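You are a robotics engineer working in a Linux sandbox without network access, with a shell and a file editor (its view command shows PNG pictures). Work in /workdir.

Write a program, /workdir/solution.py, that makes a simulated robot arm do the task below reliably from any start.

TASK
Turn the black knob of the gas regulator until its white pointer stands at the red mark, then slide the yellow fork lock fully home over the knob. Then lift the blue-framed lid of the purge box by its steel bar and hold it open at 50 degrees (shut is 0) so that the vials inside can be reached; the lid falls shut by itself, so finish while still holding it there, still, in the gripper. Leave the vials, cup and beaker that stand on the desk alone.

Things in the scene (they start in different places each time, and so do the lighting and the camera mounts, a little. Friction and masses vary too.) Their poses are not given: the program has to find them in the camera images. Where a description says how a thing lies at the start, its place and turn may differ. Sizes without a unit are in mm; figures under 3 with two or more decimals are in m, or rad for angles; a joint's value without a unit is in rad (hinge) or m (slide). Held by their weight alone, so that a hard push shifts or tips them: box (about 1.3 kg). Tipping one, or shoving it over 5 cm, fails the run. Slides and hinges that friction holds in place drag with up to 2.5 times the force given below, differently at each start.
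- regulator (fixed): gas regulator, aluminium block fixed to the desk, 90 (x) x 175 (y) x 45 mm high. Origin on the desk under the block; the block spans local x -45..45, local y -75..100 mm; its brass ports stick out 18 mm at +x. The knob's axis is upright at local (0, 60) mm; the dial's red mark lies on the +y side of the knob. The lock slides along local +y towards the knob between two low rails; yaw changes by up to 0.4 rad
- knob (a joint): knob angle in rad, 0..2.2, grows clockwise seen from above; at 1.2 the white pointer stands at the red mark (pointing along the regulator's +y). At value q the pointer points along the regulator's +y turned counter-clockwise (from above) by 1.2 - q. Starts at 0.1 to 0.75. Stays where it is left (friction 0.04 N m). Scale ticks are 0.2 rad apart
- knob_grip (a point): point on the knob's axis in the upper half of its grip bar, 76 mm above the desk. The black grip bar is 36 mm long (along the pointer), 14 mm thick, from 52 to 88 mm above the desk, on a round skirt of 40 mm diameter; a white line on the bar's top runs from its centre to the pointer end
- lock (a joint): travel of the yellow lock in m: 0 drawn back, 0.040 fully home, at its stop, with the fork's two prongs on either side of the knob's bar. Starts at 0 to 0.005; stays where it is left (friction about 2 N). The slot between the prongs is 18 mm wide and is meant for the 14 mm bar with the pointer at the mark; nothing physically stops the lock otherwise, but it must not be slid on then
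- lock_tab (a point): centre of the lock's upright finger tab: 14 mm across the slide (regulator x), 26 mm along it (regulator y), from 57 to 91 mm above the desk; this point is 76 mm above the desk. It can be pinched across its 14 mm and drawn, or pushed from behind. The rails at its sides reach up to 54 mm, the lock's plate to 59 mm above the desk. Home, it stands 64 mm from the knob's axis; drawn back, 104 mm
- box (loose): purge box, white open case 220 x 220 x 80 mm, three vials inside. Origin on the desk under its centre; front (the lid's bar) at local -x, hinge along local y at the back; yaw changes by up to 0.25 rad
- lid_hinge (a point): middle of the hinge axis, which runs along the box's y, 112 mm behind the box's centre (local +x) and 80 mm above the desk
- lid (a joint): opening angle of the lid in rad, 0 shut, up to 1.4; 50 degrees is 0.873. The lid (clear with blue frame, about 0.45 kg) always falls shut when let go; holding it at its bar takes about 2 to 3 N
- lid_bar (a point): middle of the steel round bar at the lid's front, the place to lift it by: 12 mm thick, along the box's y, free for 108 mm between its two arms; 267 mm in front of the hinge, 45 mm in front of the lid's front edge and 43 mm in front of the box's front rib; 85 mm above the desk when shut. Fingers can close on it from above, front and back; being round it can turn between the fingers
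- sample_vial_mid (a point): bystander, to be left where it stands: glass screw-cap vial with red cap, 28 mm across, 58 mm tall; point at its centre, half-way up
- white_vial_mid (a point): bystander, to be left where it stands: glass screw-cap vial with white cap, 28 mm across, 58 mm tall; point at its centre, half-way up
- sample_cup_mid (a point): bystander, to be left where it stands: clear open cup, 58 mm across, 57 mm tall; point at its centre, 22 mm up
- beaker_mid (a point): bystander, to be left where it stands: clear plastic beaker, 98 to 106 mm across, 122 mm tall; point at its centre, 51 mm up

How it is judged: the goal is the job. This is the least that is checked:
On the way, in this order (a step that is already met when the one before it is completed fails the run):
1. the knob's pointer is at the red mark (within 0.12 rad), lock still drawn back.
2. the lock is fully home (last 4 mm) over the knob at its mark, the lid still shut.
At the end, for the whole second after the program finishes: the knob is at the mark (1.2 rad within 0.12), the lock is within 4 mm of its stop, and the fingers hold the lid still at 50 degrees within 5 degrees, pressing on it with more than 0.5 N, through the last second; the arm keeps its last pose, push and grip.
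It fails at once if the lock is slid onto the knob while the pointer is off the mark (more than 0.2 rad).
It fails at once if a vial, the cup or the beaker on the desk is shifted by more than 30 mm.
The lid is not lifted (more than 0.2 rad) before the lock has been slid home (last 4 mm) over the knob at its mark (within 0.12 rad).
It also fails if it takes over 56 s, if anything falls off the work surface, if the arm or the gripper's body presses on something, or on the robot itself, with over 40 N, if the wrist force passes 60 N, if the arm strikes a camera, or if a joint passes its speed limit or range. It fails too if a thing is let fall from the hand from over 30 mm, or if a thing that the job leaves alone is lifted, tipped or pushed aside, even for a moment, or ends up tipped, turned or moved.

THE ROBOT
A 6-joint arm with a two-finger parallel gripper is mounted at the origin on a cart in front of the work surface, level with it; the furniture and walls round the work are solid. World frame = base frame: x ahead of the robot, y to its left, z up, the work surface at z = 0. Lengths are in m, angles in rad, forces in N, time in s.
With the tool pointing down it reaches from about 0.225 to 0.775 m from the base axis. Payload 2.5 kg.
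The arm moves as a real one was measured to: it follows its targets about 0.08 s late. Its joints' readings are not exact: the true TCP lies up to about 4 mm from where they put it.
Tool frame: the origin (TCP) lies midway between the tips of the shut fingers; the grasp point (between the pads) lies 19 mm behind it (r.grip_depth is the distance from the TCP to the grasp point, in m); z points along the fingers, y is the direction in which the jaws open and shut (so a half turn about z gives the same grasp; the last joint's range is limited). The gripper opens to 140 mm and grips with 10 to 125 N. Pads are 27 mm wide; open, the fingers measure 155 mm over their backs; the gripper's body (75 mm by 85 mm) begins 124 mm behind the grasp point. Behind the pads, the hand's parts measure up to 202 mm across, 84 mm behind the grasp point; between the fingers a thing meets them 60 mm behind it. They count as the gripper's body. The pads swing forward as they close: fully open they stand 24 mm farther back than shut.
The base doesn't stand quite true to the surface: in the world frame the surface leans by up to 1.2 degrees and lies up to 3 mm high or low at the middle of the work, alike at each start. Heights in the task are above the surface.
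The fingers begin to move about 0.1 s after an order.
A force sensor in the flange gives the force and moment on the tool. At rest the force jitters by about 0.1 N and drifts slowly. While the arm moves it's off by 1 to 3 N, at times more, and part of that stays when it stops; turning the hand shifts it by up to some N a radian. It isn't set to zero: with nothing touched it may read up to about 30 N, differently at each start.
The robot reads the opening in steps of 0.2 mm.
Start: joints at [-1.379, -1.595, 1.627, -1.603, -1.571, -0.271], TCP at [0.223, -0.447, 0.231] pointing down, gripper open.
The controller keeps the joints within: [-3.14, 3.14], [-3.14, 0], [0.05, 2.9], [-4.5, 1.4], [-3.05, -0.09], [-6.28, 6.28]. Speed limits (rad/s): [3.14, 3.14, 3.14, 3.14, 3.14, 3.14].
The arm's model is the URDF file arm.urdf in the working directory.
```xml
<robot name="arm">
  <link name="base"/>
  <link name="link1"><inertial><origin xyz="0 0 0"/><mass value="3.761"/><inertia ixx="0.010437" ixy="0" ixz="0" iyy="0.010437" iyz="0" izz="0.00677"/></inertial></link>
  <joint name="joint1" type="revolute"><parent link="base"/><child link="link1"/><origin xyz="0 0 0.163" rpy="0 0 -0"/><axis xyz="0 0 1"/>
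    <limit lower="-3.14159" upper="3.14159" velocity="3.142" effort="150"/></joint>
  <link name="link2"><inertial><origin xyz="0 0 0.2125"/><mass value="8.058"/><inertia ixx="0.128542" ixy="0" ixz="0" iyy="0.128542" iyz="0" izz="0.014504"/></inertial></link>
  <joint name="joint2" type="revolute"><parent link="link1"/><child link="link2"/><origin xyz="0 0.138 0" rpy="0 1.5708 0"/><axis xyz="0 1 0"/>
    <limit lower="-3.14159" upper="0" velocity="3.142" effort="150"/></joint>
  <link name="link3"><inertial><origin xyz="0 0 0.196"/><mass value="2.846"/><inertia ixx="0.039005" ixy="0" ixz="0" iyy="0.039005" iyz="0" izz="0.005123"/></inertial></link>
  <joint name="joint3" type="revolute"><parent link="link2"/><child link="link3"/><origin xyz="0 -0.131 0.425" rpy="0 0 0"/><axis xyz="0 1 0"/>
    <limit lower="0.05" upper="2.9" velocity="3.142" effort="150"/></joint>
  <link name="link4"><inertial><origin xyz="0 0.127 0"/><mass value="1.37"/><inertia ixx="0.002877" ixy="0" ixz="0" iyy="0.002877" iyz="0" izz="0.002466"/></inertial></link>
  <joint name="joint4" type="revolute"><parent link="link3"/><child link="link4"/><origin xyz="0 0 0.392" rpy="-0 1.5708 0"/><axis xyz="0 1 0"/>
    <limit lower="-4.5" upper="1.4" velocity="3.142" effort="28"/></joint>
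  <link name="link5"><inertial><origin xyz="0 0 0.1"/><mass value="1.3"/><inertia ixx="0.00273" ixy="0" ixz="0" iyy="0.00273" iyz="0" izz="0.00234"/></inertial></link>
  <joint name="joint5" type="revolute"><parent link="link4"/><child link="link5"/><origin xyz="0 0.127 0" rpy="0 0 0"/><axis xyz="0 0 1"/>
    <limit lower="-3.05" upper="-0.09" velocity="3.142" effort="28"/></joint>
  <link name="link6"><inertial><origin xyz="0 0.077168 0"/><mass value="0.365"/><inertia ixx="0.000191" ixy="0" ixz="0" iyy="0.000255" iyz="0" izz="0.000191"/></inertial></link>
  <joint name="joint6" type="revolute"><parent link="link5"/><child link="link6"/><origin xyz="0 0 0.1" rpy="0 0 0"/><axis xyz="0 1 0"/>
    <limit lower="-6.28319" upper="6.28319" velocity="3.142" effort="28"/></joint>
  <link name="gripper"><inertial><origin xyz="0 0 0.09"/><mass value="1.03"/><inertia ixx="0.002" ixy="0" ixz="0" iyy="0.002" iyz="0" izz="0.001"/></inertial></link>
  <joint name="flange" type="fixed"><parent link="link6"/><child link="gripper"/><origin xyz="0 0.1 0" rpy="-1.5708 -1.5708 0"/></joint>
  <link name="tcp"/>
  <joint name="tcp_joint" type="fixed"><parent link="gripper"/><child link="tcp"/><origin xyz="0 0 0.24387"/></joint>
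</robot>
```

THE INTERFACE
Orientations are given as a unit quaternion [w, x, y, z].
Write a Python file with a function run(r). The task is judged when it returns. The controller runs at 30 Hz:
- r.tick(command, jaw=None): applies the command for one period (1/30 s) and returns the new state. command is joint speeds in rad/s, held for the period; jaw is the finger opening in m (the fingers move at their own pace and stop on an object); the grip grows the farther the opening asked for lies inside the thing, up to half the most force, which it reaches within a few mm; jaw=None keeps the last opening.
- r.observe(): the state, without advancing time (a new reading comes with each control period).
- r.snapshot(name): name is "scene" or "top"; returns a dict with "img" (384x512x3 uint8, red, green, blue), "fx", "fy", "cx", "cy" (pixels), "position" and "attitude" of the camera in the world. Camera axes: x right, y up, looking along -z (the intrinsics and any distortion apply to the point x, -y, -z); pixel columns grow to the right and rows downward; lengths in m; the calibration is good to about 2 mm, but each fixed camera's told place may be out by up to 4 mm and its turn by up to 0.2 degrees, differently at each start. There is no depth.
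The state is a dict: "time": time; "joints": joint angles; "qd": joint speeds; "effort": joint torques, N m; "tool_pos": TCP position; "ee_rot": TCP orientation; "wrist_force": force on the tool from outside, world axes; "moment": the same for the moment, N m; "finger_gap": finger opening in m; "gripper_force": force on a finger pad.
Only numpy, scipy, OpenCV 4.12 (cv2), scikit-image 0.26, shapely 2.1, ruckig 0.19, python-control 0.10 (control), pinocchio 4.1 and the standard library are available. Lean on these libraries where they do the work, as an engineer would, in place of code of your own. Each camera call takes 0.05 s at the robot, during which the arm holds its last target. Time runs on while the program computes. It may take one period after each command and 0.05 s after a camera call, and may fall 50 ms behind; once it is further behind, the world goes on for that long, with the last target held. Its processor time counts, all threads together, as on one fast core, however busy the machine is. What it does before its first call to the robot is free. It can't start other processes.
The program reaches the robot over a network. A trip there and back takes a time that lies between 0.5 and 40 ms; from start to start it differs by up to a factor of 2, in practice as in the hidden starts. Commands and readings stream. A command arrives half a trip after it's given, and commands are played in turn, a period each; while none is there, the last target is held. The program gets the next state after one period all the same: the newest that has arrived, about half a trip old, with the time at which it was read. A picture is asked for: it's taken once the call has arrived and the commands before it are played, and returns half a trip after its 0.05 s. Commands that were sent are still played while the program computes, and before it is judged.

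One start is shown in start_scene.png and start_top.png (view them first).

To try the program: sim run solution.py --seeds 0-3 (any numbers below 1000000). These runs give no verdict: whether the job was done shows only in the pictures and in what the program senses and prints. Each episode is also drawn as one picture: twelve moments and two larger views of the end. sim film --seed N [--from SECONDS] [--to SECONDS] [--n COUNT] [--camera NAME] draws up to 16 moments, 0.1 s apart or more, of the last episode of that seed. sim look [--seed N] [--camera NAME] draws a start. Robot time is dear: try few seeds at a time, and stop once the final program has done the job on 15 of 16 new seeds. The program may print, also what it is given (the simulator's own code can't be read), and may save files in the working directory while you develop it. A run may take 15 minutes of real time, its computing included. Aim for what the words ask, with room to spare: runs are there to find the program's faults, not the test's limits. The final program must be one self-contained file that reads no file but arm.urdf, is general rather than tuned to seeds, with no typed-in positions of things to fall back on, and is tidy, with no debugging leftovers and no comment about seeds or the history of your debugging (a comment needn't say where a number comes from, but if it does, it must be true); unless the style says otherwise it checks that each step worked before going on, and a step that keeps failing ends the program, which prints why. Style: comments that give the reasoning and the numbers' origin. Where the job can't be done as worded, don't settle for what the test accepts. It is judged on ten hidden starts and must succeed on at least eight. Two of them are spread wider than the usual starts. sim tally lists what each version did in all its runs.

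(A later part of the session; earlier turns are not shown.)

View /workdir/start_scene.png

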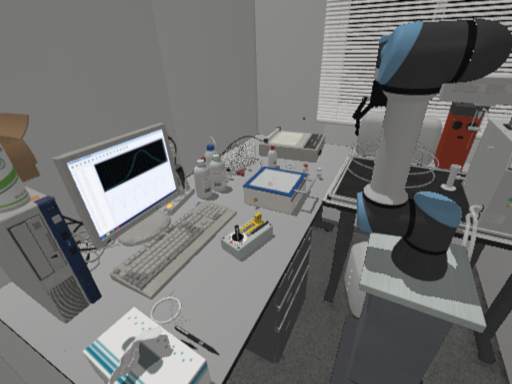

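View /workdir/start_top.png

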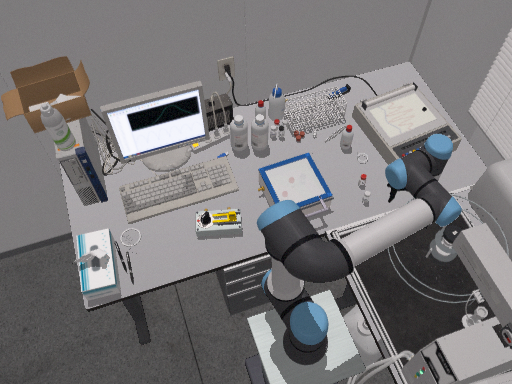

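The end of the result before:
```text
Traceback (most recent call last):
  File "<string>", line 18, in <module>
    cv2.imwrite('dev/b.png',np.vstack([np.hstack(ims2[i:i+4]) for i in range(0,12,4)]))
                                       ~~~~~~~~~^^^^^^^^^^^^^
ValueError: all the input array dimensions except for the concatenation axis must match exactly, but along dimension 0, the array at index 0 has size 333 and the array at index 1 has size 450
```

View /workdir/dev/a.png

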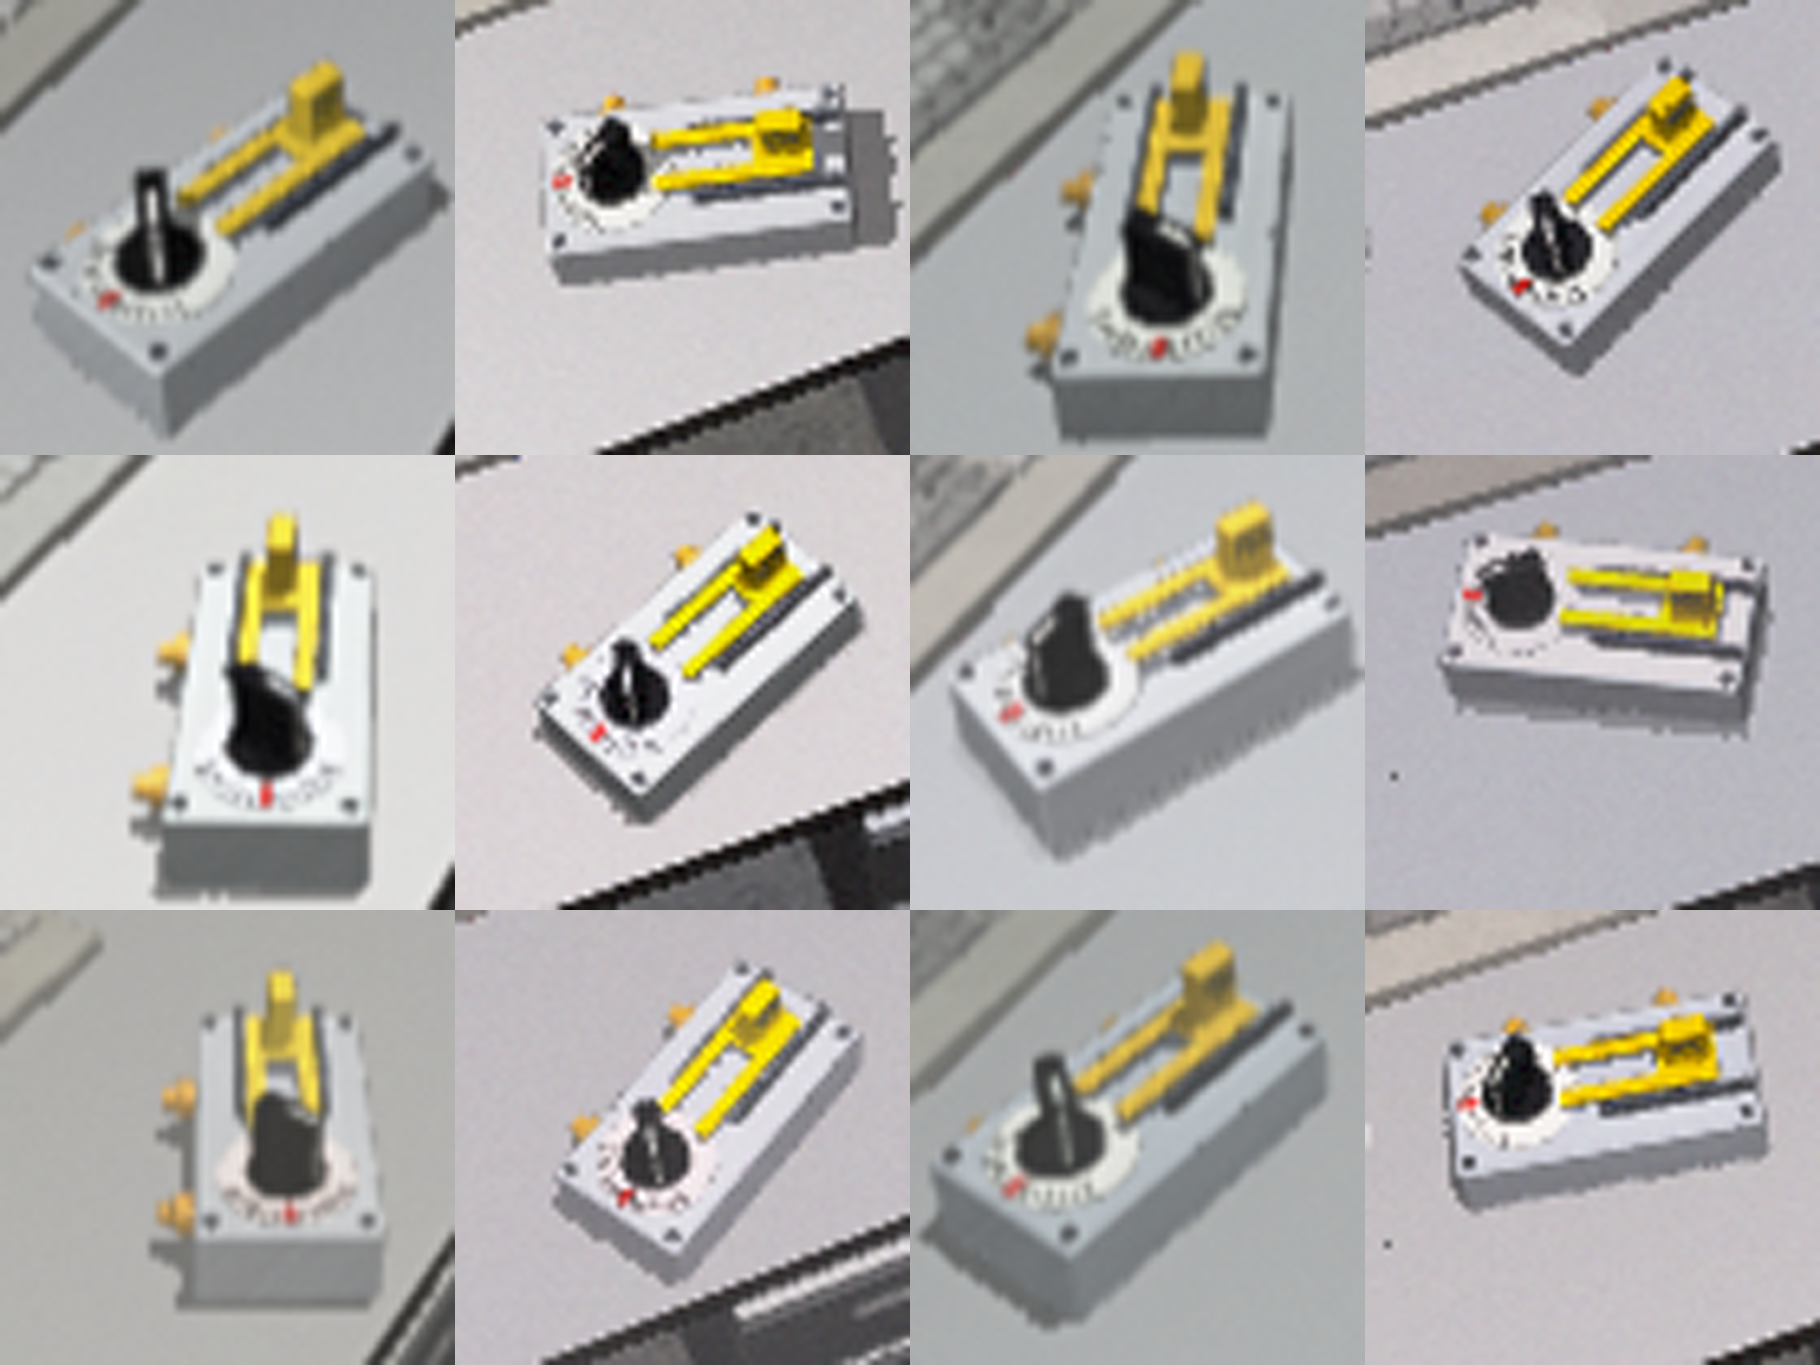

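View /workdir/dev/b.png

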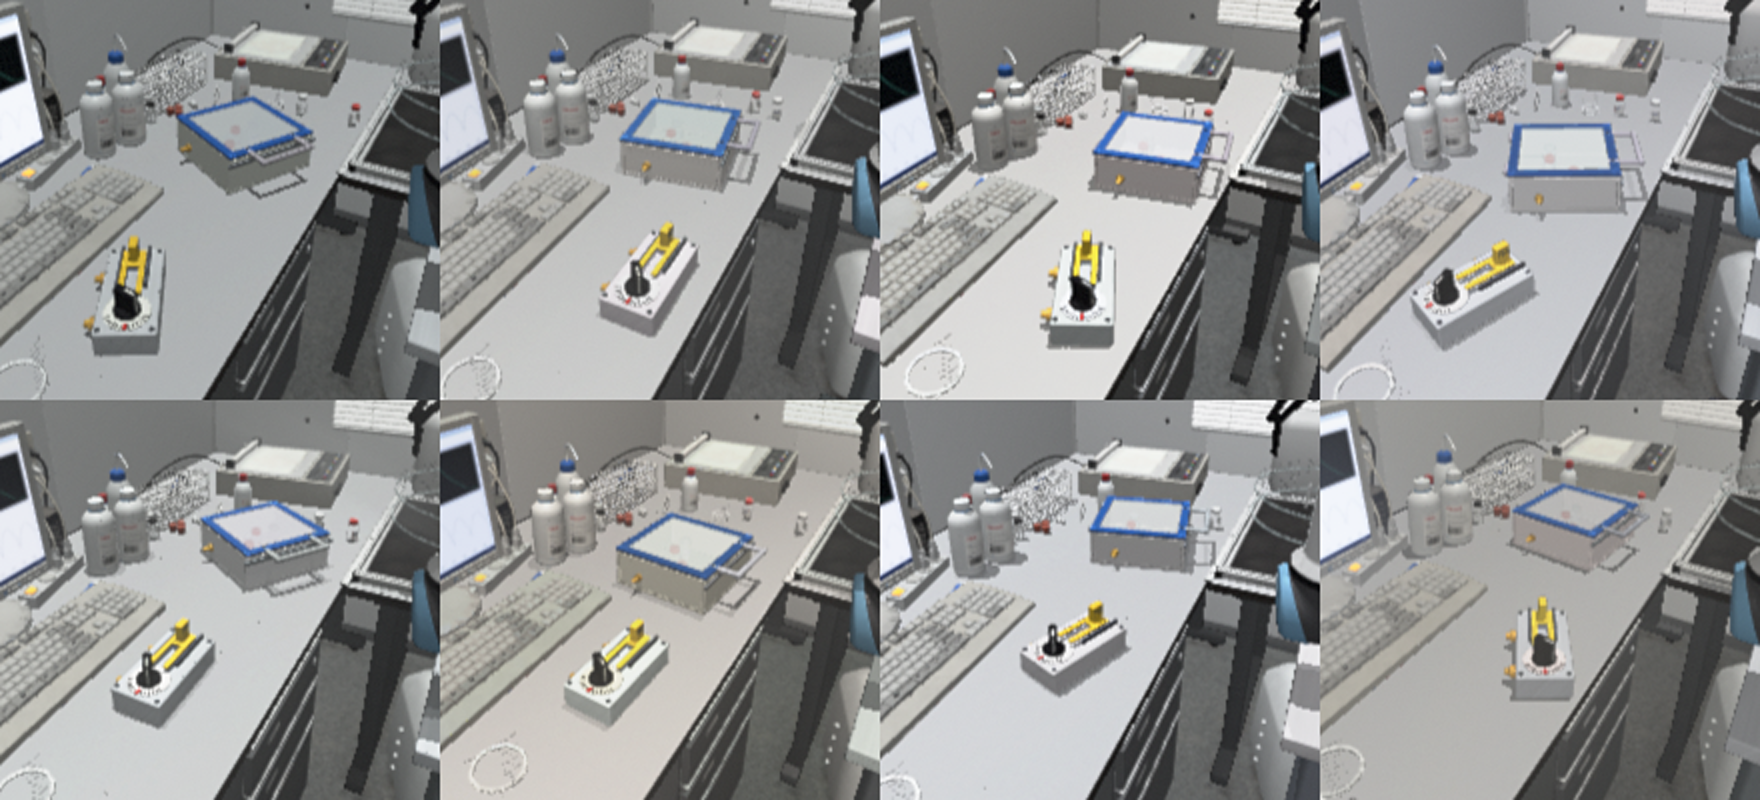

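```bash
cd /workdir; cat > dev/vis.py <<'E'
import cv2
import numpy as np
from scipy.spatial.transform import Rotation

cv2.setNumThreads(1)
MM = 1e-3
KNOB_MARK = 1.2
KNOB_AXIS = np.array([0, 60, 0]) * MM
HINGE = np.array([112, 0, 80]) * MM


def rot_z(angle):
    c, s = np.cos(angle), np.sin(angle)
    return np.array([[c, -s, 0], [s, c, 0], [0, 0, 1]])


def rot_y(angle):
    c, s = np.cos(angle), np.sin(angle)
    return np.array([[c, 0, s], [0, 1, 0], [-s, 0, c]])


class View:
    """One picture with its pinhole calibration."""

    def __init__(self, shot):
        self.image = shot["img"].astype(np.float32)
        self.position = np.asarray(shot["position"])
        # Flipping y and z gives the usual x right, y down, z ahead camera frame.
        self.axes = Rotation.from_quat(np.roll(shot["attitude"], -1)).as_matrix() * [1, -1, -1]
        self.focal = np.array([shot["fx"], shot["fy"]])
        self.centre = np.array([shot["cx"], shot["cy"]])

    def project(self, points):
        p = (points - self.position) @ self.axes
        return p[..., :2] / p[..., 2:] * self.focal + self.centre


BOX_FACES = [(0, 1, 3, 2), (4, 6, 7, 5), (0, 4, 5, 1), (2, 3, 7, 6), (0, 2, 6, 4), (1, 5, 7, 3)]


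def cuboid(name, xs, ys, zs):
    corners = np.array([[x, y, z] for x in sorted(xs) for y in sorted(ys) for z in sorted(zs)]) * MM
    return [(f"{name}{i}", corners[list(face)]) for i, face in enumerate(BOX_FACES)]


def patch(name, xs, ys, z):
    return cuboid(name, xs, ys, (z, z))[-1:]


def disc(name, x, y, z, radius):
    a = np.linspace(0, 2 * np.pi, 20, endpoint=False)
    return [(name, np.c_[x + radius * np.cos(a), y + radius * np.sin(a), np.full_like(a, z)] * MM)]


class Model:
    def __init__(self, groups, place, channels):
        faces = [(g, name, pts) for g, group in enumerate(groups) for name, pts in group]
        names = sorted({name for _, name, _ in faces})
        self.names = names
        self.n_colours = len(names) + 1
        self.colour_of = [names.index(name) + 1 for _, name, _ in faces]
        self.points = [np.vstack([pts for _, pts in group]) for group in groups]
        self.starts = np.cumsum([0] + [len(pts) for _, _, pts in faces])
        self.place = place
        self.channels = np.array(channels, np.float32)

    def pixels(self, view, state, height):
        local = np.vstack(self.place(self.points, *state[3:]))
        return view.project(local @ rot_z(state[2]).T + [state[0], state[1], height])

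    def paint(self, uv, corner, size):
        fine = (uv - corner + 0.5) * SUPERSAMPLE - 0.5
        first = self.starts[:-1]
        a, b = fine[first + 1] - fine[first], fine[first + 2] - fine[first + 1]
        facing = a[:, 0] * b[:, 1] < a[:, 1] * b[:, 0]
        fixed = np.round(fine * 16).astype(np.int32)
        labels = np.zeros(size[::-1] * SUPERSAMPLE, np.uint8)
        for i in np.flatnonzero(facing):
            cv2.fillConvexPoly(labels, fixed[first[i]:self.starts[i + 1]], self.colour_of[i], shift=4)
        return labels

SUPERSAMPLE = 5
D = dict(sx=36,sy0=-66,sy1=91,sr=4,dial=34,r0=26,r1=36,rx0=19,rx1=25,ry0=-72,ry1=20,px=18,py0=-60,py1=-26,pe=36,pz=53,
         fo=110,fi=90,fz=88,fz0=80,ay=58,aw=4,ax=-98,bx=45,bz=42,bl=128,br=7)

def regulator_model(D=D):
    body = cuboid("block", (-45, 45), (-75, 100), (0, 45))
    body += disc("dial", 0, 60, 46, D['dial']) + patch("mark", (-2.5, 2.5), (60+D['r0'], 60+D['r1']), 46)
    for side in (-1, 1):
        body += disc("screw", D['sx'] * side, D['sy0'], 46, D['sr']) + disc("screw", D['sx'] * side, D['sy1'], 46, D['sr'])
        body += cuboid("rail", (D['rx0'] * side, D['rx1'] * side), (D['ry0'], D['ry1']), (45, 54))
    for z in (47, 49.5, 52):
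        body += disc("skirt", 0, 60, z, 20)
    lock = cuboid("fork", (-D['px'], D['px']), (D['py0'], D['py1']), (D['pz'], 59))
    for side in (-1, 1):
        lock += cuboid("fork", (9 * side, D['px'] * side), (D['py1'], D['pe']), (D['pz'], 59))
    lock += patch("fork", (-D['px'], D['px']), (D['py0'], D['py1']), 59)
    lock += cuboid("tab", (-7, 7), (-57, -31), (59, 91))
    knob = cuboid("knob", (-7, 7), (-18, 18), (52, 88)) + patch("line", (-1.2, 1.2), (0, 18), 88)

    def place(points, angle, travel):
        return [points[0], points[1] + [0, travel, 0], points[2] @ rot_z(KNOB_MARK - angle).T + KNOB_AXIS]
    return Model([body, lock, knob], place, np.eye(3))

def box_model(D=D):
    fo,fi=D['fo'],D['fi']
    body = cuboid("port", (D['bx']-D['br'], D['bx']+D['br']), (110, D['bl']), (D['bz']-D['br'], D['bz']+D['br']))
    lid = []
    for side in (-1, 1):
        lid += cuboid("frame", (-fo, fo), (fi * side, fo * side), (D['fz0'], D['fz']))
        lid += cuboid("frame", (fi * side, fo * side), (-fo, fo), (D['fz0'], D['fz']))
    lid = [('frame',p) for _,p in lid]
    for side in (-1, 1):
        lid += [('arm',p) for _,p in cuboid("arm", (-155, D['ax']), ((D['ay']-D['aw']) * side, (D['ay']+D['aw']) * side), (83, 90))]
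    body = [('port',p) for _,p in body]
    def place(points, angle=0.0):
        return [points[0], (points[1] - HINGE) @ rot_y(angle).T + HINGE]
    return Model([body, lid], place, [[-1], [0], [1]])

BLUR=0.6
def fit(model, view, state, steps, height=0.0, rounds=8, dbg=None):
    state = np.array(state, float)
    free = np.flatnonzero(steps)
    uv = model.pixels(view, state, height)
    corner = np.maximum(uv.min(0).astype(int) - 6, 0)
    size = np.minimum(uv.max(0).astype(int) + 7, view.image.shape[1::-1]) - corner
    crop = view.image[corner[1]:corner[1] + size[1], corner[0]:corner[0] + size[0]] @ model.channels
    n = model.channels.shape[1]
    target = cv2.GaussianBlur(crop, (0, 0), BLUR).reshape(-1, n)
    cell = np.arange(size.prod()).reshape(size[::-1]).repeat(SUPERSAMPLE, 0).repeat(SUPERSAMPLE, 1)

    def labels_at(s):
        return model.paint(model.pixels(view, s, height), corner, size)

    def soften(image):
        return cv2.GaussianBlur(image, (0, 0), np.hypot(BLUR, 0.5)).reshape(size.prod(), -1)

    def draw(s, colours):
        fine = np.take(colours, labels_at(s), axis=0)
        return soften(cv2.resize(fine, tuple(size), interpolation=cv2.INTER_AREA))

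    weight = np.ones(len(target))
    for k in range(rounds + 1):
        counts = np.bincount((cell * model.n_colours + labels_at(state)).ravel(), minlength=size.prod() * model.n_colours)
        cover = soften(counts.reshape(*size[::-1], -1).astype(np.float32) / SUPERSAMPLE ** 2)
        near = cv2.dilate((cover[:, 0] < 0.9).astype(np.uint8).reshape(size[::-1]), np.ones((3, 3))).ravel()
        w = (weight * near)[:, None]
        mean = target[near > 0].mean(0)
        colours = mean + np.linalg.solve(cover.T @ (w * cover) + 0.02 * np.eye(model.n_colours), cover.T @ (w * (target - mean)))
        error = target - cover @ colours
        e2=np.mean(error ** 2, 1) / 15 ** 2
        weight = 1 / (1 + e2)
        if k == rounds:
            break
        colours = colours.astype(np.float32)
        root = np.sqrt(weight * near)[:, None]
        jac = np.stack([(root * (draw(state + d, colours) - draw(state - d, colours)) / 2).ravel()
                        for d in np.diag(steps)[free]], 1)
        move = np.linalg.solve(jac.T @ jac + 10 * np.eye(len(free)), jac.T @ (root * error).ravel())
        state[free] += np.clip(move, -3, 3) * np.asarray(steps)[free]
    if dbg is not None:
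        dbg.update(t=target.reshape(*size[::-1],n), m=(cover@colours).reshape(*size[::-1],n), near=near.reshape(size[::-1]), colours=dict(zip(['bg']+model.names,colours)))
    return state, np.mean(np.log1p(e2)[near>0])

CELL=0.004
def plan(view,height):
    xs,ys=np.arange(0.2,0.95,CELL),np.arange(-0.7,0.7,CELL)
    X,Y=np.meshgrid(xs,ys,indexing='ij')
    uv=view.project(np.stack([X,Y,np.full_like(X,height)],-1)).astype(np.float32)
    return cv2.remap(view.image,uv[...,0],uv[...,1],cv2.INTER_LINEAR),xs,ys
def search(view,height,features,template,yaws):
    im,xs,ys=plan(view,height)
    f=features(*im.transpose(2,0,1)).astype(np.float32)
    g=np.arange(-32,33)*CELL/MM
    X,Y=np.meshgrid(g,g,indexing='ij')
    best=(-1,)
    for yaw in yaws:
        c,s=np.cos(yaw),np.sin(yaw)
        t=template(c*X+s*Y,c*Y-s*X).astype(np.float32)
        sc=cv2.matchTemplate(f,t,cv2.TM_CCORR)/np.maximum(t,0).sum()
        i,j=np.unravel_index(sc.argmax(),sc.shape)
        if sc[i,j]>best[0]: best=(sc[i,j],xs[i+32],ys[j+32],yaw)
    return best
def coarse_reg(v):
    return search(v,0.059,lambda r,g,b:np.dstack([np.clip((np.minimum(r,g)-b-30)/60,0,1),np.clip((130-np.maximum(r,b))/50,0,1)]),
      lambda x,y:np.dstack([((abs(x)<18)&(y>-58)&(y<38)&((abs(x)>9)|(y<-24)))*1.0,(np.hypot(x,y-60)<18)*1.0-0.5*(abs(np.hypot(x,y-60)-32)<5)]),np.arange(-np.pi,np.pi,0.1))
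def coarse_box(v):
    return search(v,0.088,lambda r,g,b:np.clip(((b-r)/(b+20)-0.25)/0.25,0,1),
      lambda x,y:(abs(np.maximum(abs(x),abs(y))-100)<10)-0.2*(np.maximum(abs(x),abs(y))<80),np.arange(-np.pi/4,np.pi/4,0.05))
E
cat > dev/t1.py <<'E'
import sys,time;sys.path.insert(0,'dev')
from vis import *
import pickle,glob
np.set_printoptions(precision=4,suppress=True,linewidth=200)
R=regulator_model();B=box_model();res={}
ims=[]
for f in sorted(glob.glob('dev/data/s*.pkl')):
    d=pickle.load(open(f,'rb'));V={n:View(d[n]) for n in ('top','scene')}
    t=time.process_time()
    c=coarse_reg(V['top']);cb=coarse_box(V['top']); print(f,np.array(c),np.array(cb),time.process_time()-t)
    s=[*c[1:],0.42,0.002]; sb=list(cb[1:])
    for n in V:
        t=time.process_time();g={}
        s,e=fit(R,V[n],s,[.0015,.0015,.02,.1,.0015],dbg=g,rounds=10)
        if len(ims)<6: ims.append(cv2.resize(np.vstack([g['t'],g['m'],128+2*(g['t']-g['m'])*g['near'][...,None]]).clip(0,255).astype(np.uint8)[...,::-1],(320,900),interpolation=cv2.INTER_CUBIC))
        sb,eb=fit(B,V[n],sb,[.002,.002,.015],rounds=10)
        print('   ',n.ljust(5),s,'%.3f'%e,sb,'%.3f'%eb,'%.2f'%(time.process_time()-t)); res[f,n]=(s,sb)
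cv2.imwrite('dev/a.png',np.hstack(ims))
pickle.dump(res,open('dev/res.pkl','wb'))
E
OMP_NUM_THREADS=1 OPENBLAS_NUM_THREADS=1 python3 dev/t1.py
```

View /workdir/dev/a.png

```text
dev/data/s00.pkl [ 0.9176  0.504   0.296  -0.1416] [ 0.8821  0.632  -0.184   0.1646] 0.266460978
    top   [ 0.5057  0.2978 -0.1821  0.3772  0.0005] 0.473 [ 0.6327 -0.1851  0.183 ] 0.571 0.10
    scene [ 0.4999  0.2949 -0.1814  0.3098 -0.    ] 0.300 [ 0.6244 -0.1856  0.1842] 0.397 0.14
dev/data/s01.pkl [0.8955 0.556  0.308  0.1584] [ 0.8608  0.572  -0.192   0.3146] 0.2668991479999999
    top   [0.5572 0.3064 0.0772 0.4225 0.0021] 0.551 [ 0.5742 -0.1921  0.3243] 0.632 0.11
    scene [0.5607 0.3    0.0793 0.4266 0.0036] 0.571 [ 0.5798 -0.1964  0.3316] 0.483 0.12
dev/data/s02.pkl [ 0.907   0.496   0.248  -0.2416] [ 0.8645  0.548  -0.332  -0.7354] 0.2501648890000001
    top   [ 0.4979  0.2471 -0.2634  0.4712  0.0026] 0.568 [ 0.5501 -0.3341 -0.7599] 0.487 0.08
    scene [ 0.4904  0.2476 -0.2611  0.3071  0.0037] 0.397 [ 0.5418 -0.3226 -0.7439] 0.381 0.12
dev/data/s03.pkl [0.8718 0.544  0.284  0.5584] [ 0.9133  0.588  -0.2    -0.5354] 0.2605014090000002
    top   [0.5452 0.2848 0.5094 0.223  0.0055] 0.403 [ 0.5895 -0.2001 -0.5089] 0.546 0.10
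    scene [0.5477 0.2829 0.5135 0.2633 0.0075] 0.395 [ 0.5936 -0.2043 -0.4957] 0.418 0.09
dev/data/s04.pkl [0.9008 0.452  0.208  0.0584] [ 0.8712  0.576  -0.18    0.1646] 0.256771316
    top   [0.4507 0.2076 0.0072 0.5596 0.0031] 0.457 [ 0.576  -0.1805  0.1602] 0.875 0.11
    scene [0.4581 0.2031 0.0086 0.547  0.0026] 0.348 [ 0.5886 -0.1869  0.1608] 0.449 0.10
dev/data/s05.pkl [0.8924 0.476  0.224  0.4584] [ 0.807   0.528  -0.196   0.1646] 0.2568990360000001
    top   [0.4768 0.2257 0.4342 0.2605 0.0014] 0.487 [ 0.5288 -0.1961  0.149 ] 0.951 0.10
    scene [0.4833 0.2223 0.4421 0.1625 0.0029] 0.530 [ 0.5386 -0.2045  0.1588] 0.674 0.08
dev/data/s06.pkl [ 0.8614  0.54    0.26   -0.4416] [ 0.7777  0.56   -0.112   0.4646] 0.255411225
    top   [ 0.5413  0.2638 -0.4446  0.6378 -0.0003] 0.395 [ 0.5637 -0.1116  0.4284] 0.630 0.08
    scene [ 0.542   0.2599 -0.4485  0.5799  0.001 ] 0.403 [ 0.5661 -0.1193  0.432 ] 0.444 0.11
dev/data/s07.pkl [0.891  0.548  0.192  0.0584] [ 0.9125  0.58   -0.268  -0.5854] 0.2513435799999999
    top   [0.5466 0.1937 0.0043 0.4758 0.0022] 0.464 [ 0.5817 -0.2694 -0.5921] 0.575 0.09
    scene [0.539  0.19   0.0069 0.6073 0.0034] 0.368 [ 0.5737 -0.2702 -0.5797] 0.429 0.09
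dev/data/s08.pkl [ 0.9121  0.512   0.2    -0.0416] [ 0.8464  0.572  -0.148  -0.0854] 0.2607090510000001
    top   [ 0.5136  0.2002 -0.0501  0.1769  0.003 ] 0.531 [ 0.573  -0.1506 -0.0715] 0.850 0.10
    scene [ 0.5194  0.1975 -0.0443  0.2416  0.0029] 0.342 [ 0.5819 -0.1585 -0.0689] 0.396 0.11
dev/data/s09.pkl [ 0.8873  0.516   0.116  -0.3416] [ 0.9045  0.564  -0.336   0.2146] 0.25781299700000027
    top   [ 0.5142  0.1165 -0.3463  0.3318  0.0029] 0.637 [ 0.5673 -0.3367  0.2189] 0.681 0.08
    scene [ 0.5065  0.1144 -0.3405  0.3209  0.0058] 0.539 [ 0.5594 -0.3344  0.2299] 0.558 0.09
dev/data/s10.pkl [0.9055 0.468  0.144  0.5584] [ 0.8889  0.608  -0.284  -0.0854] 0.2569637570000003
    top   [0.4688 0.1434 0.5289 0.4076 0.0053] 0.408 [ 0.6103 -0.2847 -0.1032] 0.530 0.10
    scene [0.4694 0.1385 0.5355 0.5618 0.006 ] 0.400 [ 0.6117 -0.2897 -0.1032] 0.285 0.07
dev/data/s11.pkl [ 0.9289  0.468   0.184  -0.2416] [ 0.882   0.548  -0.3    -0.0854] 0.2626650530000001
    top   [ 0.4664  0.1834 -0.2851  0.7763  0.0027] 0.676 [ 0.5502 -0.2995 -0.0975] 0.526 0.09
    scene [ 0.47    0.1798 -0.2997  0.6335  0.0055] 0.490 [ 0.5563 -0.3031 -0.0939] 0.325 0.10
dev/data/s12.pkl [ 0.9242  0.552   0.188  -0.2416] [ 0.8963  0.572  -0.216  -0.0854] 0.26868709000000024
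    top   [ 0.5526  0.1887 -0.2862  0.7252  0.004 ] 0.443 [ 0.5746 -0.2165 -0.0823] 0.664 0.08
    scene [ 0.5519  0.1834 -0.2802  0.5715  0.0054] 0.381 [ 0.5768 -0.2255 -0.0793] 0.267 0.10
dev/data/s13.pkl [0.8585 0.54   0.144  0.2584] [ 0.8586  0.592  -0.26    0.4646] 0.27087989300000004
    top   [0.5396 0.144  0.2708 0.2325 0.0007] 0.372 [ 0.5962 -0.2606  0.4304] 0.417 0.10
    scene [0.5345 0.1401 0.278  0.5083 0.001 ] 0.360 [ 0.5919 -0.2657  0.4336] 0.458 0.09
dev/data/s14.pkl [ 0.9142  0.532   0.268  -0.1416] [ 0.8658  0.596  -0.108   0.6646] 0.270689172
    top   [ 0.5331  0.2692 -0.1807  0.1633  0.0039] 0.456 [ 0.5964 -0.1086  0.6604] 0.735 0.09
    scene [ 0.5357  0.2611 -0.1815  0.2686  0.0045] 0.337 [ 0.6001 -0.1168  0.6677] 0.383 0.12
dev/data/s15.pkl [0.8205 0.54   0.26   0.4584] [ 0.7703  0.572  -0.128   0.7146] 0.26246601199999997
    top   [0.5394 0.2604 0.4357 0.6452 0.0031] 0.444 [ 0.5727 -0.1286  0.6942] 0.644 0.11
    scene [0.5387 0.2521 0.4359 1.0356 0.005 ] 0.522 [ 0.5716 -0.1361  0.7099] 0.578 0.09
```

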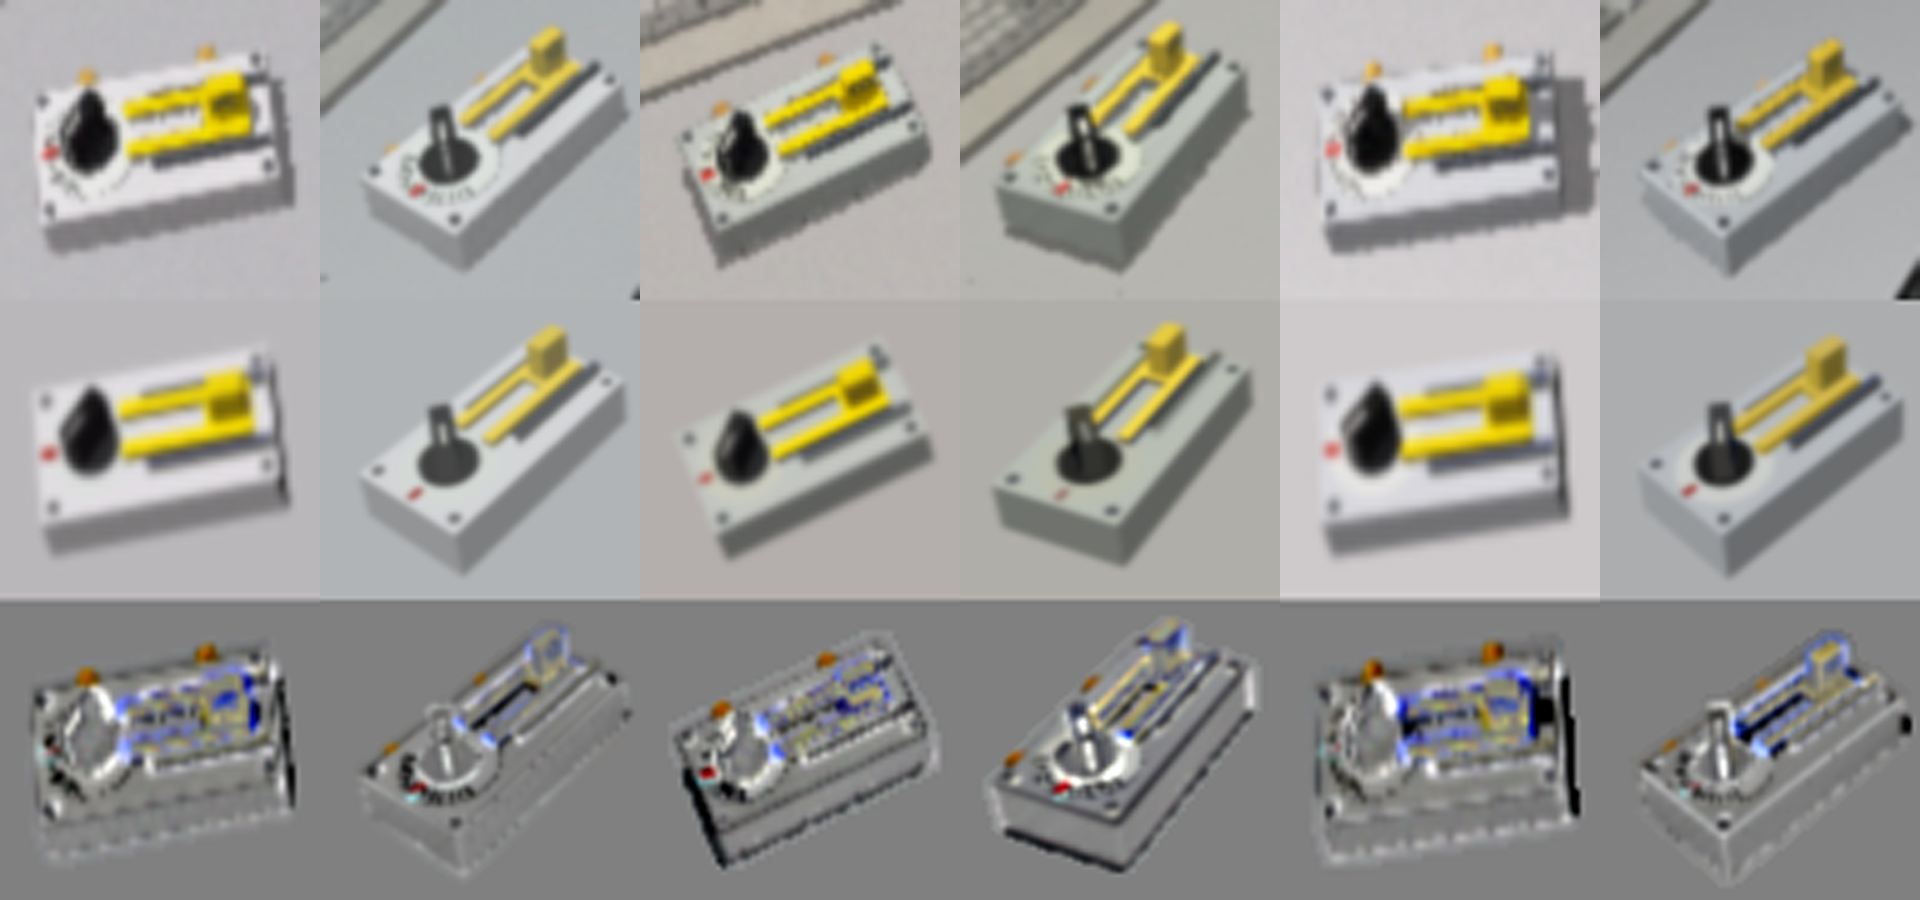

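```bash
cd /workdir; cat > dev/t2.py <<'E'
import sys,time;sys.path.insert(0,'dev')
from vis import *
import pickle,glob
res=pickle.load(open('dev/res.pkl','rb'))
def avg(n,k,fn,A,Bv,sc):
    acc=[]
    for (f,nn),r in res.items():
        if nn!=n: continue
        v=View(pickle.load(open(f,'rb'))[n]);s=r[k]
        a,b=np.meshgrid(A,Bv,indexing='ij')
        P=fn(a,b,s)*MM@rot_z(s[2]).T+[s[0],s[1],0]
        uv=v.project(P).astype(np.float32)
        acc.append(cv2.remap(v.image,uv[...,0],uv[...,1],cv2.INTER_CUBIC))
    im=np.mean(acc,0).clip(0,255).astype(np.uint8)[...,::-1].copy()
    for i,x in enumerate(A):
        if abs(x/sc-round(x/sc))<1e-6: cv2.putText(im,'-%d'%round(x),(0,i+4),0,0.35,(0,0,200)); im[i,::6]=(0,160,0)
    for i,x in enumerate(Bv):
        if abs(x/sc-round(x/sc))<1e-6: cv2.putText(im,'%d'%round(x),(i,10),0,0.35,(0,0,200)); im[::6,i]=(0,160,0)
    return im
A=np.arange(70,-70,-.25);Bv=np.arange(115,-95,-.25)
cv2.imwrite('dev/a.png',np.vstack([np.hstack([avg(n,0,lambda a,b,s:np.stack([a,b,a*0+z],-1),A,Bv,20) for n in('top','scene')]) for z in (45.5,59)]))
A=np.arange(140,-180,-.5);Bv=np.arange(170,-150,-.5)
top=np.hstack([avg(n,1,lambda a,b,s:np.stack([a,b,a*0+87],-1),A,Bv,20) for n in('top','scene')])
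A=np.arange(120,-10,-.5);Bv=np.arange(140,-180,-.5)
side=np.hstack([avg(n,1,lambda a,b,s:np.stack([b,a*0+118,a],-1),A,Bv,20) for n in('top','scene')])
cv2.imwrite('dev/b.png',np.vstack([top,side]))
E
python3 dev/t2.py
```

View /workdir/dev/a.png

View /workdir/dev/b.png

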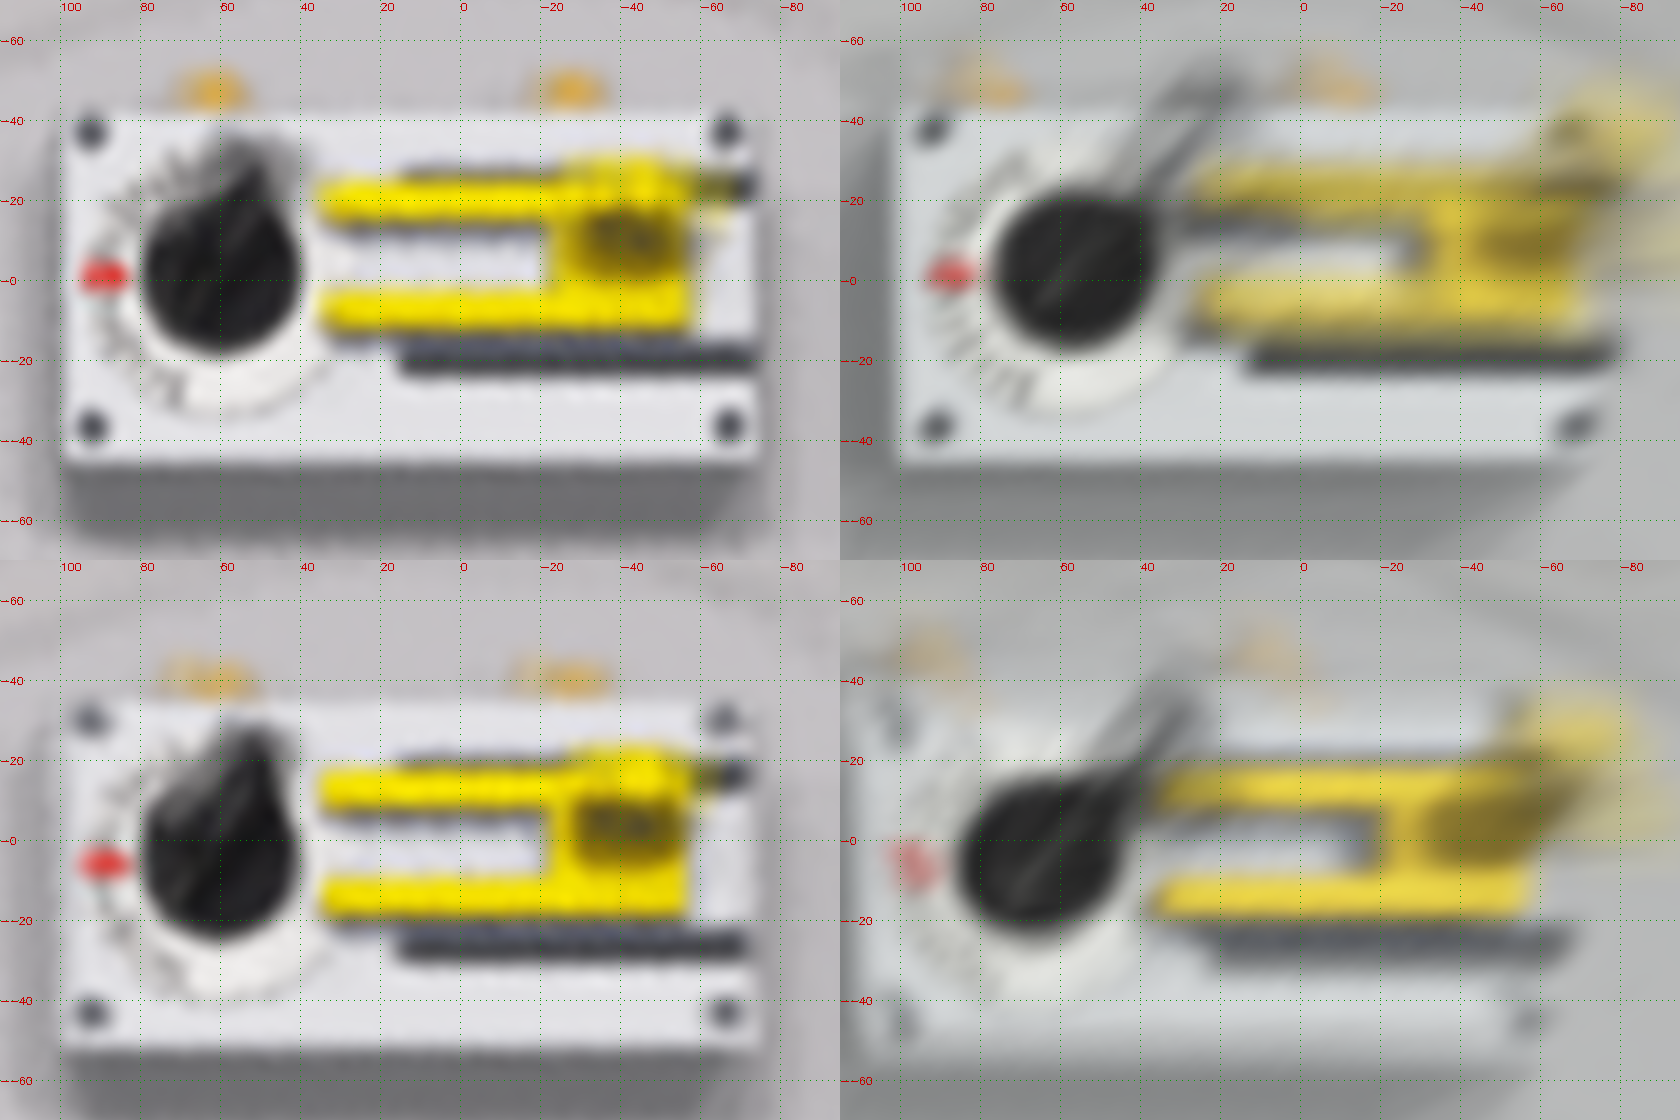

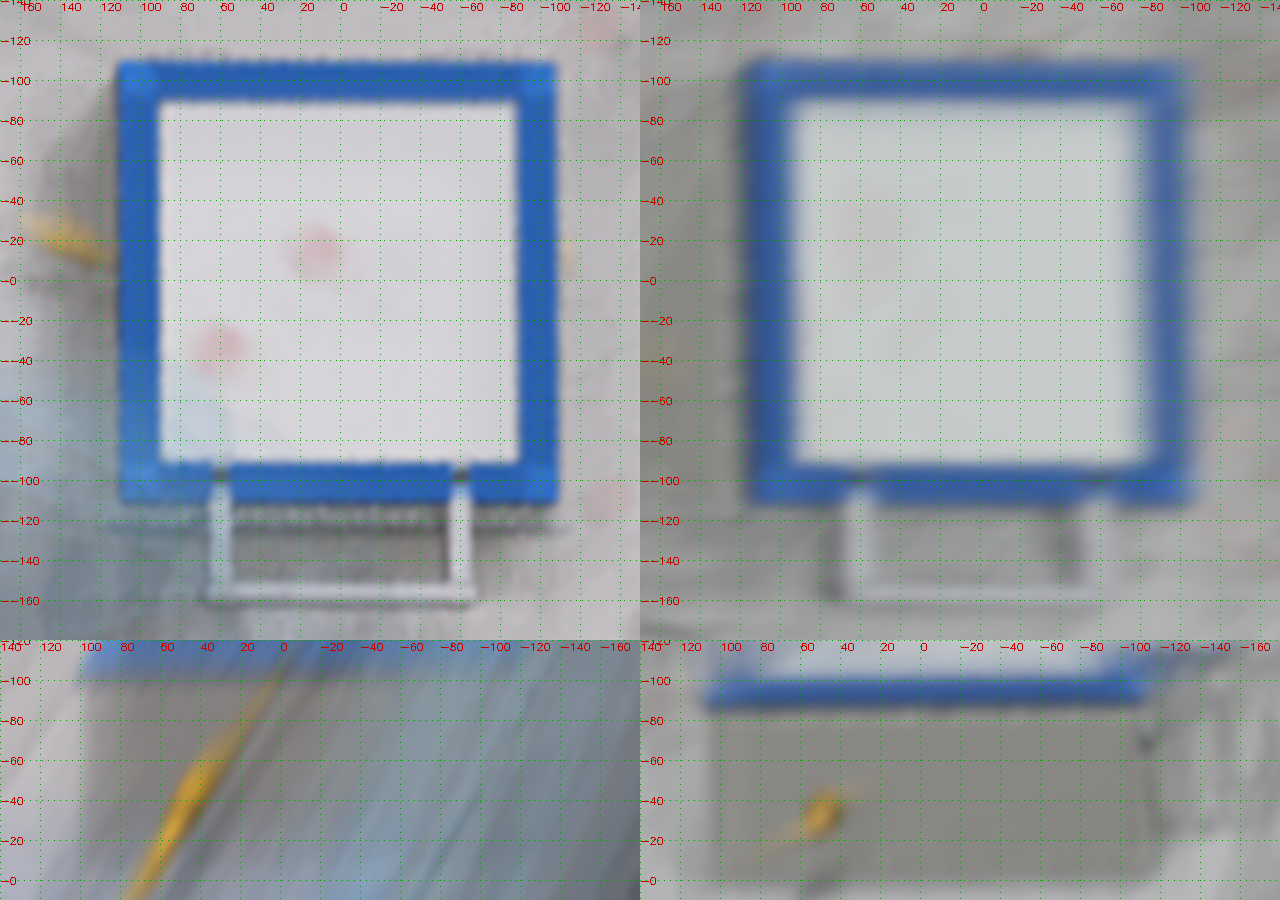

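```bash
cd /workdir; python3 - <<'E'
t=open('dev/vis.py').read()
a=t.index("D = dict(");b=t.index("def regulator_model")
t=t[:a]+"""D = dict(sx=37,sy0=-67,sy1=92,sr=4,dial=34,r0=23,r1=35,mw=2.5,rx0=19,rx1=24,ry0=-72,ry1=15,px=18,py0=-58,py1=-24,pe=32,pz=54,
         kw=7,kl=18,lw=1.2,le=52,sk=20,tw=7,tl=13,pi=9,soft=0.4,
         fo=110,fi=90,fz=87,fz0=83,ay=60,aw=6,ax=-93,bx=50,bz=35,bl=132,br=5)

"""+t[b:]
t=t.replace("(-2.5, 2.5)","(-D['mw'], D['mw'])").replace("z, 20)","z, D['sk'])").replace('(9 * side,',"(D['pi'] * side,")
t=t.replace('(-7, 7), (-57, -31)',"(-D['tw'], D['tw']), (-44-D['tl'], -44+D['tl'])")
t=t.replace("""    knob = cuboid("knob", (-7, 7), (-18, 18), (52, 88)) + patch("line", (-1.2, 1.2), (0, 18), 88)""",
"""    knob = [("skirt",p) for _,p in cuboid("knob", (-D['kw'], D['kw']), (-D['kl'], D['kl']), (52, 88))] + patch("line", (-D['lw'], D['lw']), (0, D['kl']), 88)
    knob += cuboid("line", (-D['lw'], D['lw']), (D['kl'], D['kl']), (D['le'], 88))[3:4]""")
t=t.replace("np.hypot(BLUR, 0.5)","np.hypot(BLUR, D['soft'])")
open('dev/vis.py','w').write(t)
E
cat > dev/t3.py <<'E'
import sys,time;sys.path.insert(0,'dev')
from vis import *
import pickle,glob
from multiprocessing import Pool
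res=pickle.load(open('dev/res.pkl','rb'))
V={k:View(pickle.load(open(k[0],'rb'))[k[1]]) for k in res}
def one(a):
    k,d,w,s,rounds=a; D.update(d)
    return fit([regulator_model,box_model][w](),V[k],s,[[.0015,.0015,.02,.1,.0015],[.002,.002,.015]][w] if rounds else [1e-3,0,0,0,0][:len(s)],rounds=rounds)
keys=list(res)
with Pool(4) as P:
  for w,names in ((0,'sx sy0 sy1 sr dial r0 r1 mw rx0 rx1 ry0 ry1 px py0 py1 pe pz kw kl lw le sk tw tl pi soft'),(1,'fo fi fz0 ay aw ax bx bz bl br')):
    S=[res[k][w] for k in keys]
    cost=lambda d:np.mean([e for s,e in P.map(one,[(k,d,w,s,0) for k,s in zip(keys,S)])])
    for it in range(4):
        S=[s for s,e in P.map(one,[(k,dict(D),w,s,6) for k,s in zip(keys,S)])]
        c=cost(dict(D))
        for n in names.split():
            st={'soft':0.1,'le':8,'lw':0.3}.get(n,1 if it<2 else .5)
            for sg in (1,-1):
                while True:
                    d=dict(D);d[n]+=sg*st;c2=cost(d)
                    if c2<c-2e-4: c=c2;D.update(d)
                    else: break
        print(c,{n:round(D[n],2) for n in names.split()},flush=True)
    S=np.array(S);df=S[0::2]-S[1::2];print(df.mean(0),df.std(0)); print(np.round(S[:,3:].reshape(16,-1),4))
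E
OMP_NUM_THREADS=1 OPENBLAS_NUM_THREADS=1 python3 dev/t3.py
```

```text
0.3681298819085974 {'sx': 37, 'sy0': -68, 'sy1': 92, 'sr': 4, 'dial': 21, 'r0': 23, 'r1': 34, 'mw': 5.5, 'rx0': 20, 'rx1': 23, 'ry0': -73, 'ry1': 15, 'px': 18, 'py0': -58, 'py1': -24, 'pe': 32, 'pz': 49, 'kw': 6, 'kl': 17, 'lw': 1.2, 'le': 52, 'sk': 19, 'tw': 6, 'tl': 12, 'pi': 9, 'soft': 0.4}
0.35688337192425046 {'sx': 37, 'sy0': -68, 'sy1': 92, 'sr': 4, 'dial': 20, 'r0': 23, 'r1': 34, 'mw': 5.5, 'rx0': 20, 'rx1': 23, 'ry0': -73, 'ry1': 15, 'px': 18, 'py0': -58, 'py1': -24, 'pe': 32, 'pz': 49, 'kw': 6, 'kl': 17, 'lw': 1.2, 'le': 52, 'sk': 19, 'tw': 6, 'tl': 12, 'pi': 9, 'soft': 0.4}
0.3525283620122947 {'sx': 37.5, 'sy0': -68, 'sy1': 92, 'sr': 4, 'dial': 19.5, 'r0': 23, 'r1': 34, 'mw': 5.5, 'rx0': 20, 'rx1': 23, 'ry0': -73, 'ry1': 15, 'px': 18, 'py0': -58, 'py1': -24.5, 'pe': 31.5, 'pz': 48.5, 'kw': 5.5, 'kl': 17, 'lw': 1.2, 'le': 52, 'sk': 19, 'tw': 6, 'tl': 12, 'pi': 9.5, 'soft': 0.4}
0.34990327977617286 {'sx': 37.5, 'sy0': -68, 'sy1': 92, 'sr': 4, 'dial': 19.5, 'r0': 23, 'r1': 34, 'mw': 5.5, 'rx0': 20, 'rx1': 23, 'ry0': -73, 'ry1': 15, 'px': 17.5, 'py0': -58, 'py1': -25.0, 'pe': 31.5, 'pz': 48.0, 'kw': 5.5, 'kl': 17, 'lw': 1.2, 'le': 52, 'sk': 19, 'tw': 6, 'tl': 12, 'pi': 9.5, 'soft': 0.4}
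[ 6.08689849e-05  4.32618061e-03 -3.72537529e-03  2.07510882e-02
 -6.63247011e-04] [0.00549281 0.00245052 0.00368239 0.04635365 0.00066319]
[[ 3.905e-01 -7.000e-04  3.581e-01 -5.000e-04]
 [ 4.823e-01  1.300e-03  4.272e-01  3.200e-03]
 [ 3.435e-01  2.200e-03  3.017e-01  3.400e-03]
 [ 2.286e-01  4.300e-03  1.803e-01  4.900e-03]
 [ 5.548e-01  1.900e-03  4.773e-01  1.600e-03]
 [ 3.158e-01  7.000e-04  3.309e-01  7.000e-04]
 [ 6.258e-01  1.000e-04  7.239e-01  1.000e-04]
 [ 6.660e-01  1.300e-03  6.257e-01  2.600e-03]
 [ 1.781e-01  1.600e-03  1.395e-01  1.400e-03]
 [ 3.856e-01  2.500e-03  3.130e-01  3.900e-03]
 [ 3.443e-01  4.300e-03  4.100e-01  5.000e-03]
 [ 7.746e-01  2.400e-03  7.274e-01  3.500e-03]
 [ 7.037e-01  3.600e-03  6.978e-01  3.700e-03]
 [ 3.100e-01  1.000e-04  3.209e-01  6.000e-04]
 [ 2.079e-01  3.200e-03  1.663e-01  3.600e-03]
 [ 6.832e-01  2.000e-03  6.627e-01  3.500e-03]]
0.3193882140664771 {'fo': 109, 'fi': 91, 'fz0': 84, 'ay': 60, 'aw': 2, 'ax': -93, 'bx': 49, 'bz': 35, 'bl': 132, 'br': 5}
0.30503988666680315 {'fo': 109, 'fi': 91, 'fz0': 85, 'ay': 59, 'aw': 1, 'ax': -92, 'bx': 49, 'bz': 36, 'bl': 132, 'br': 5}
0.2952330402986538 {'fo': 109, 'fi': 91, 'fz0': 85.5, 'ay': 59, 'aw': 1, 'ax': -92, 'bx': 49, 'bz': 36, 'bl': 132, 'br': 5}
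0.29158696301455866 {'fo': 109, 'fi': 91, 'fz0': 85.5, 'ay': 59, 'aw': 1, 'ax': -92, 'bx': 49, 'bz': 36.5, 'bl': 132, 'br': 5}
[-0.00025673  0.00083277 -0.00913703] [0.00673414 0.0051608  0.00463733]
[]
```

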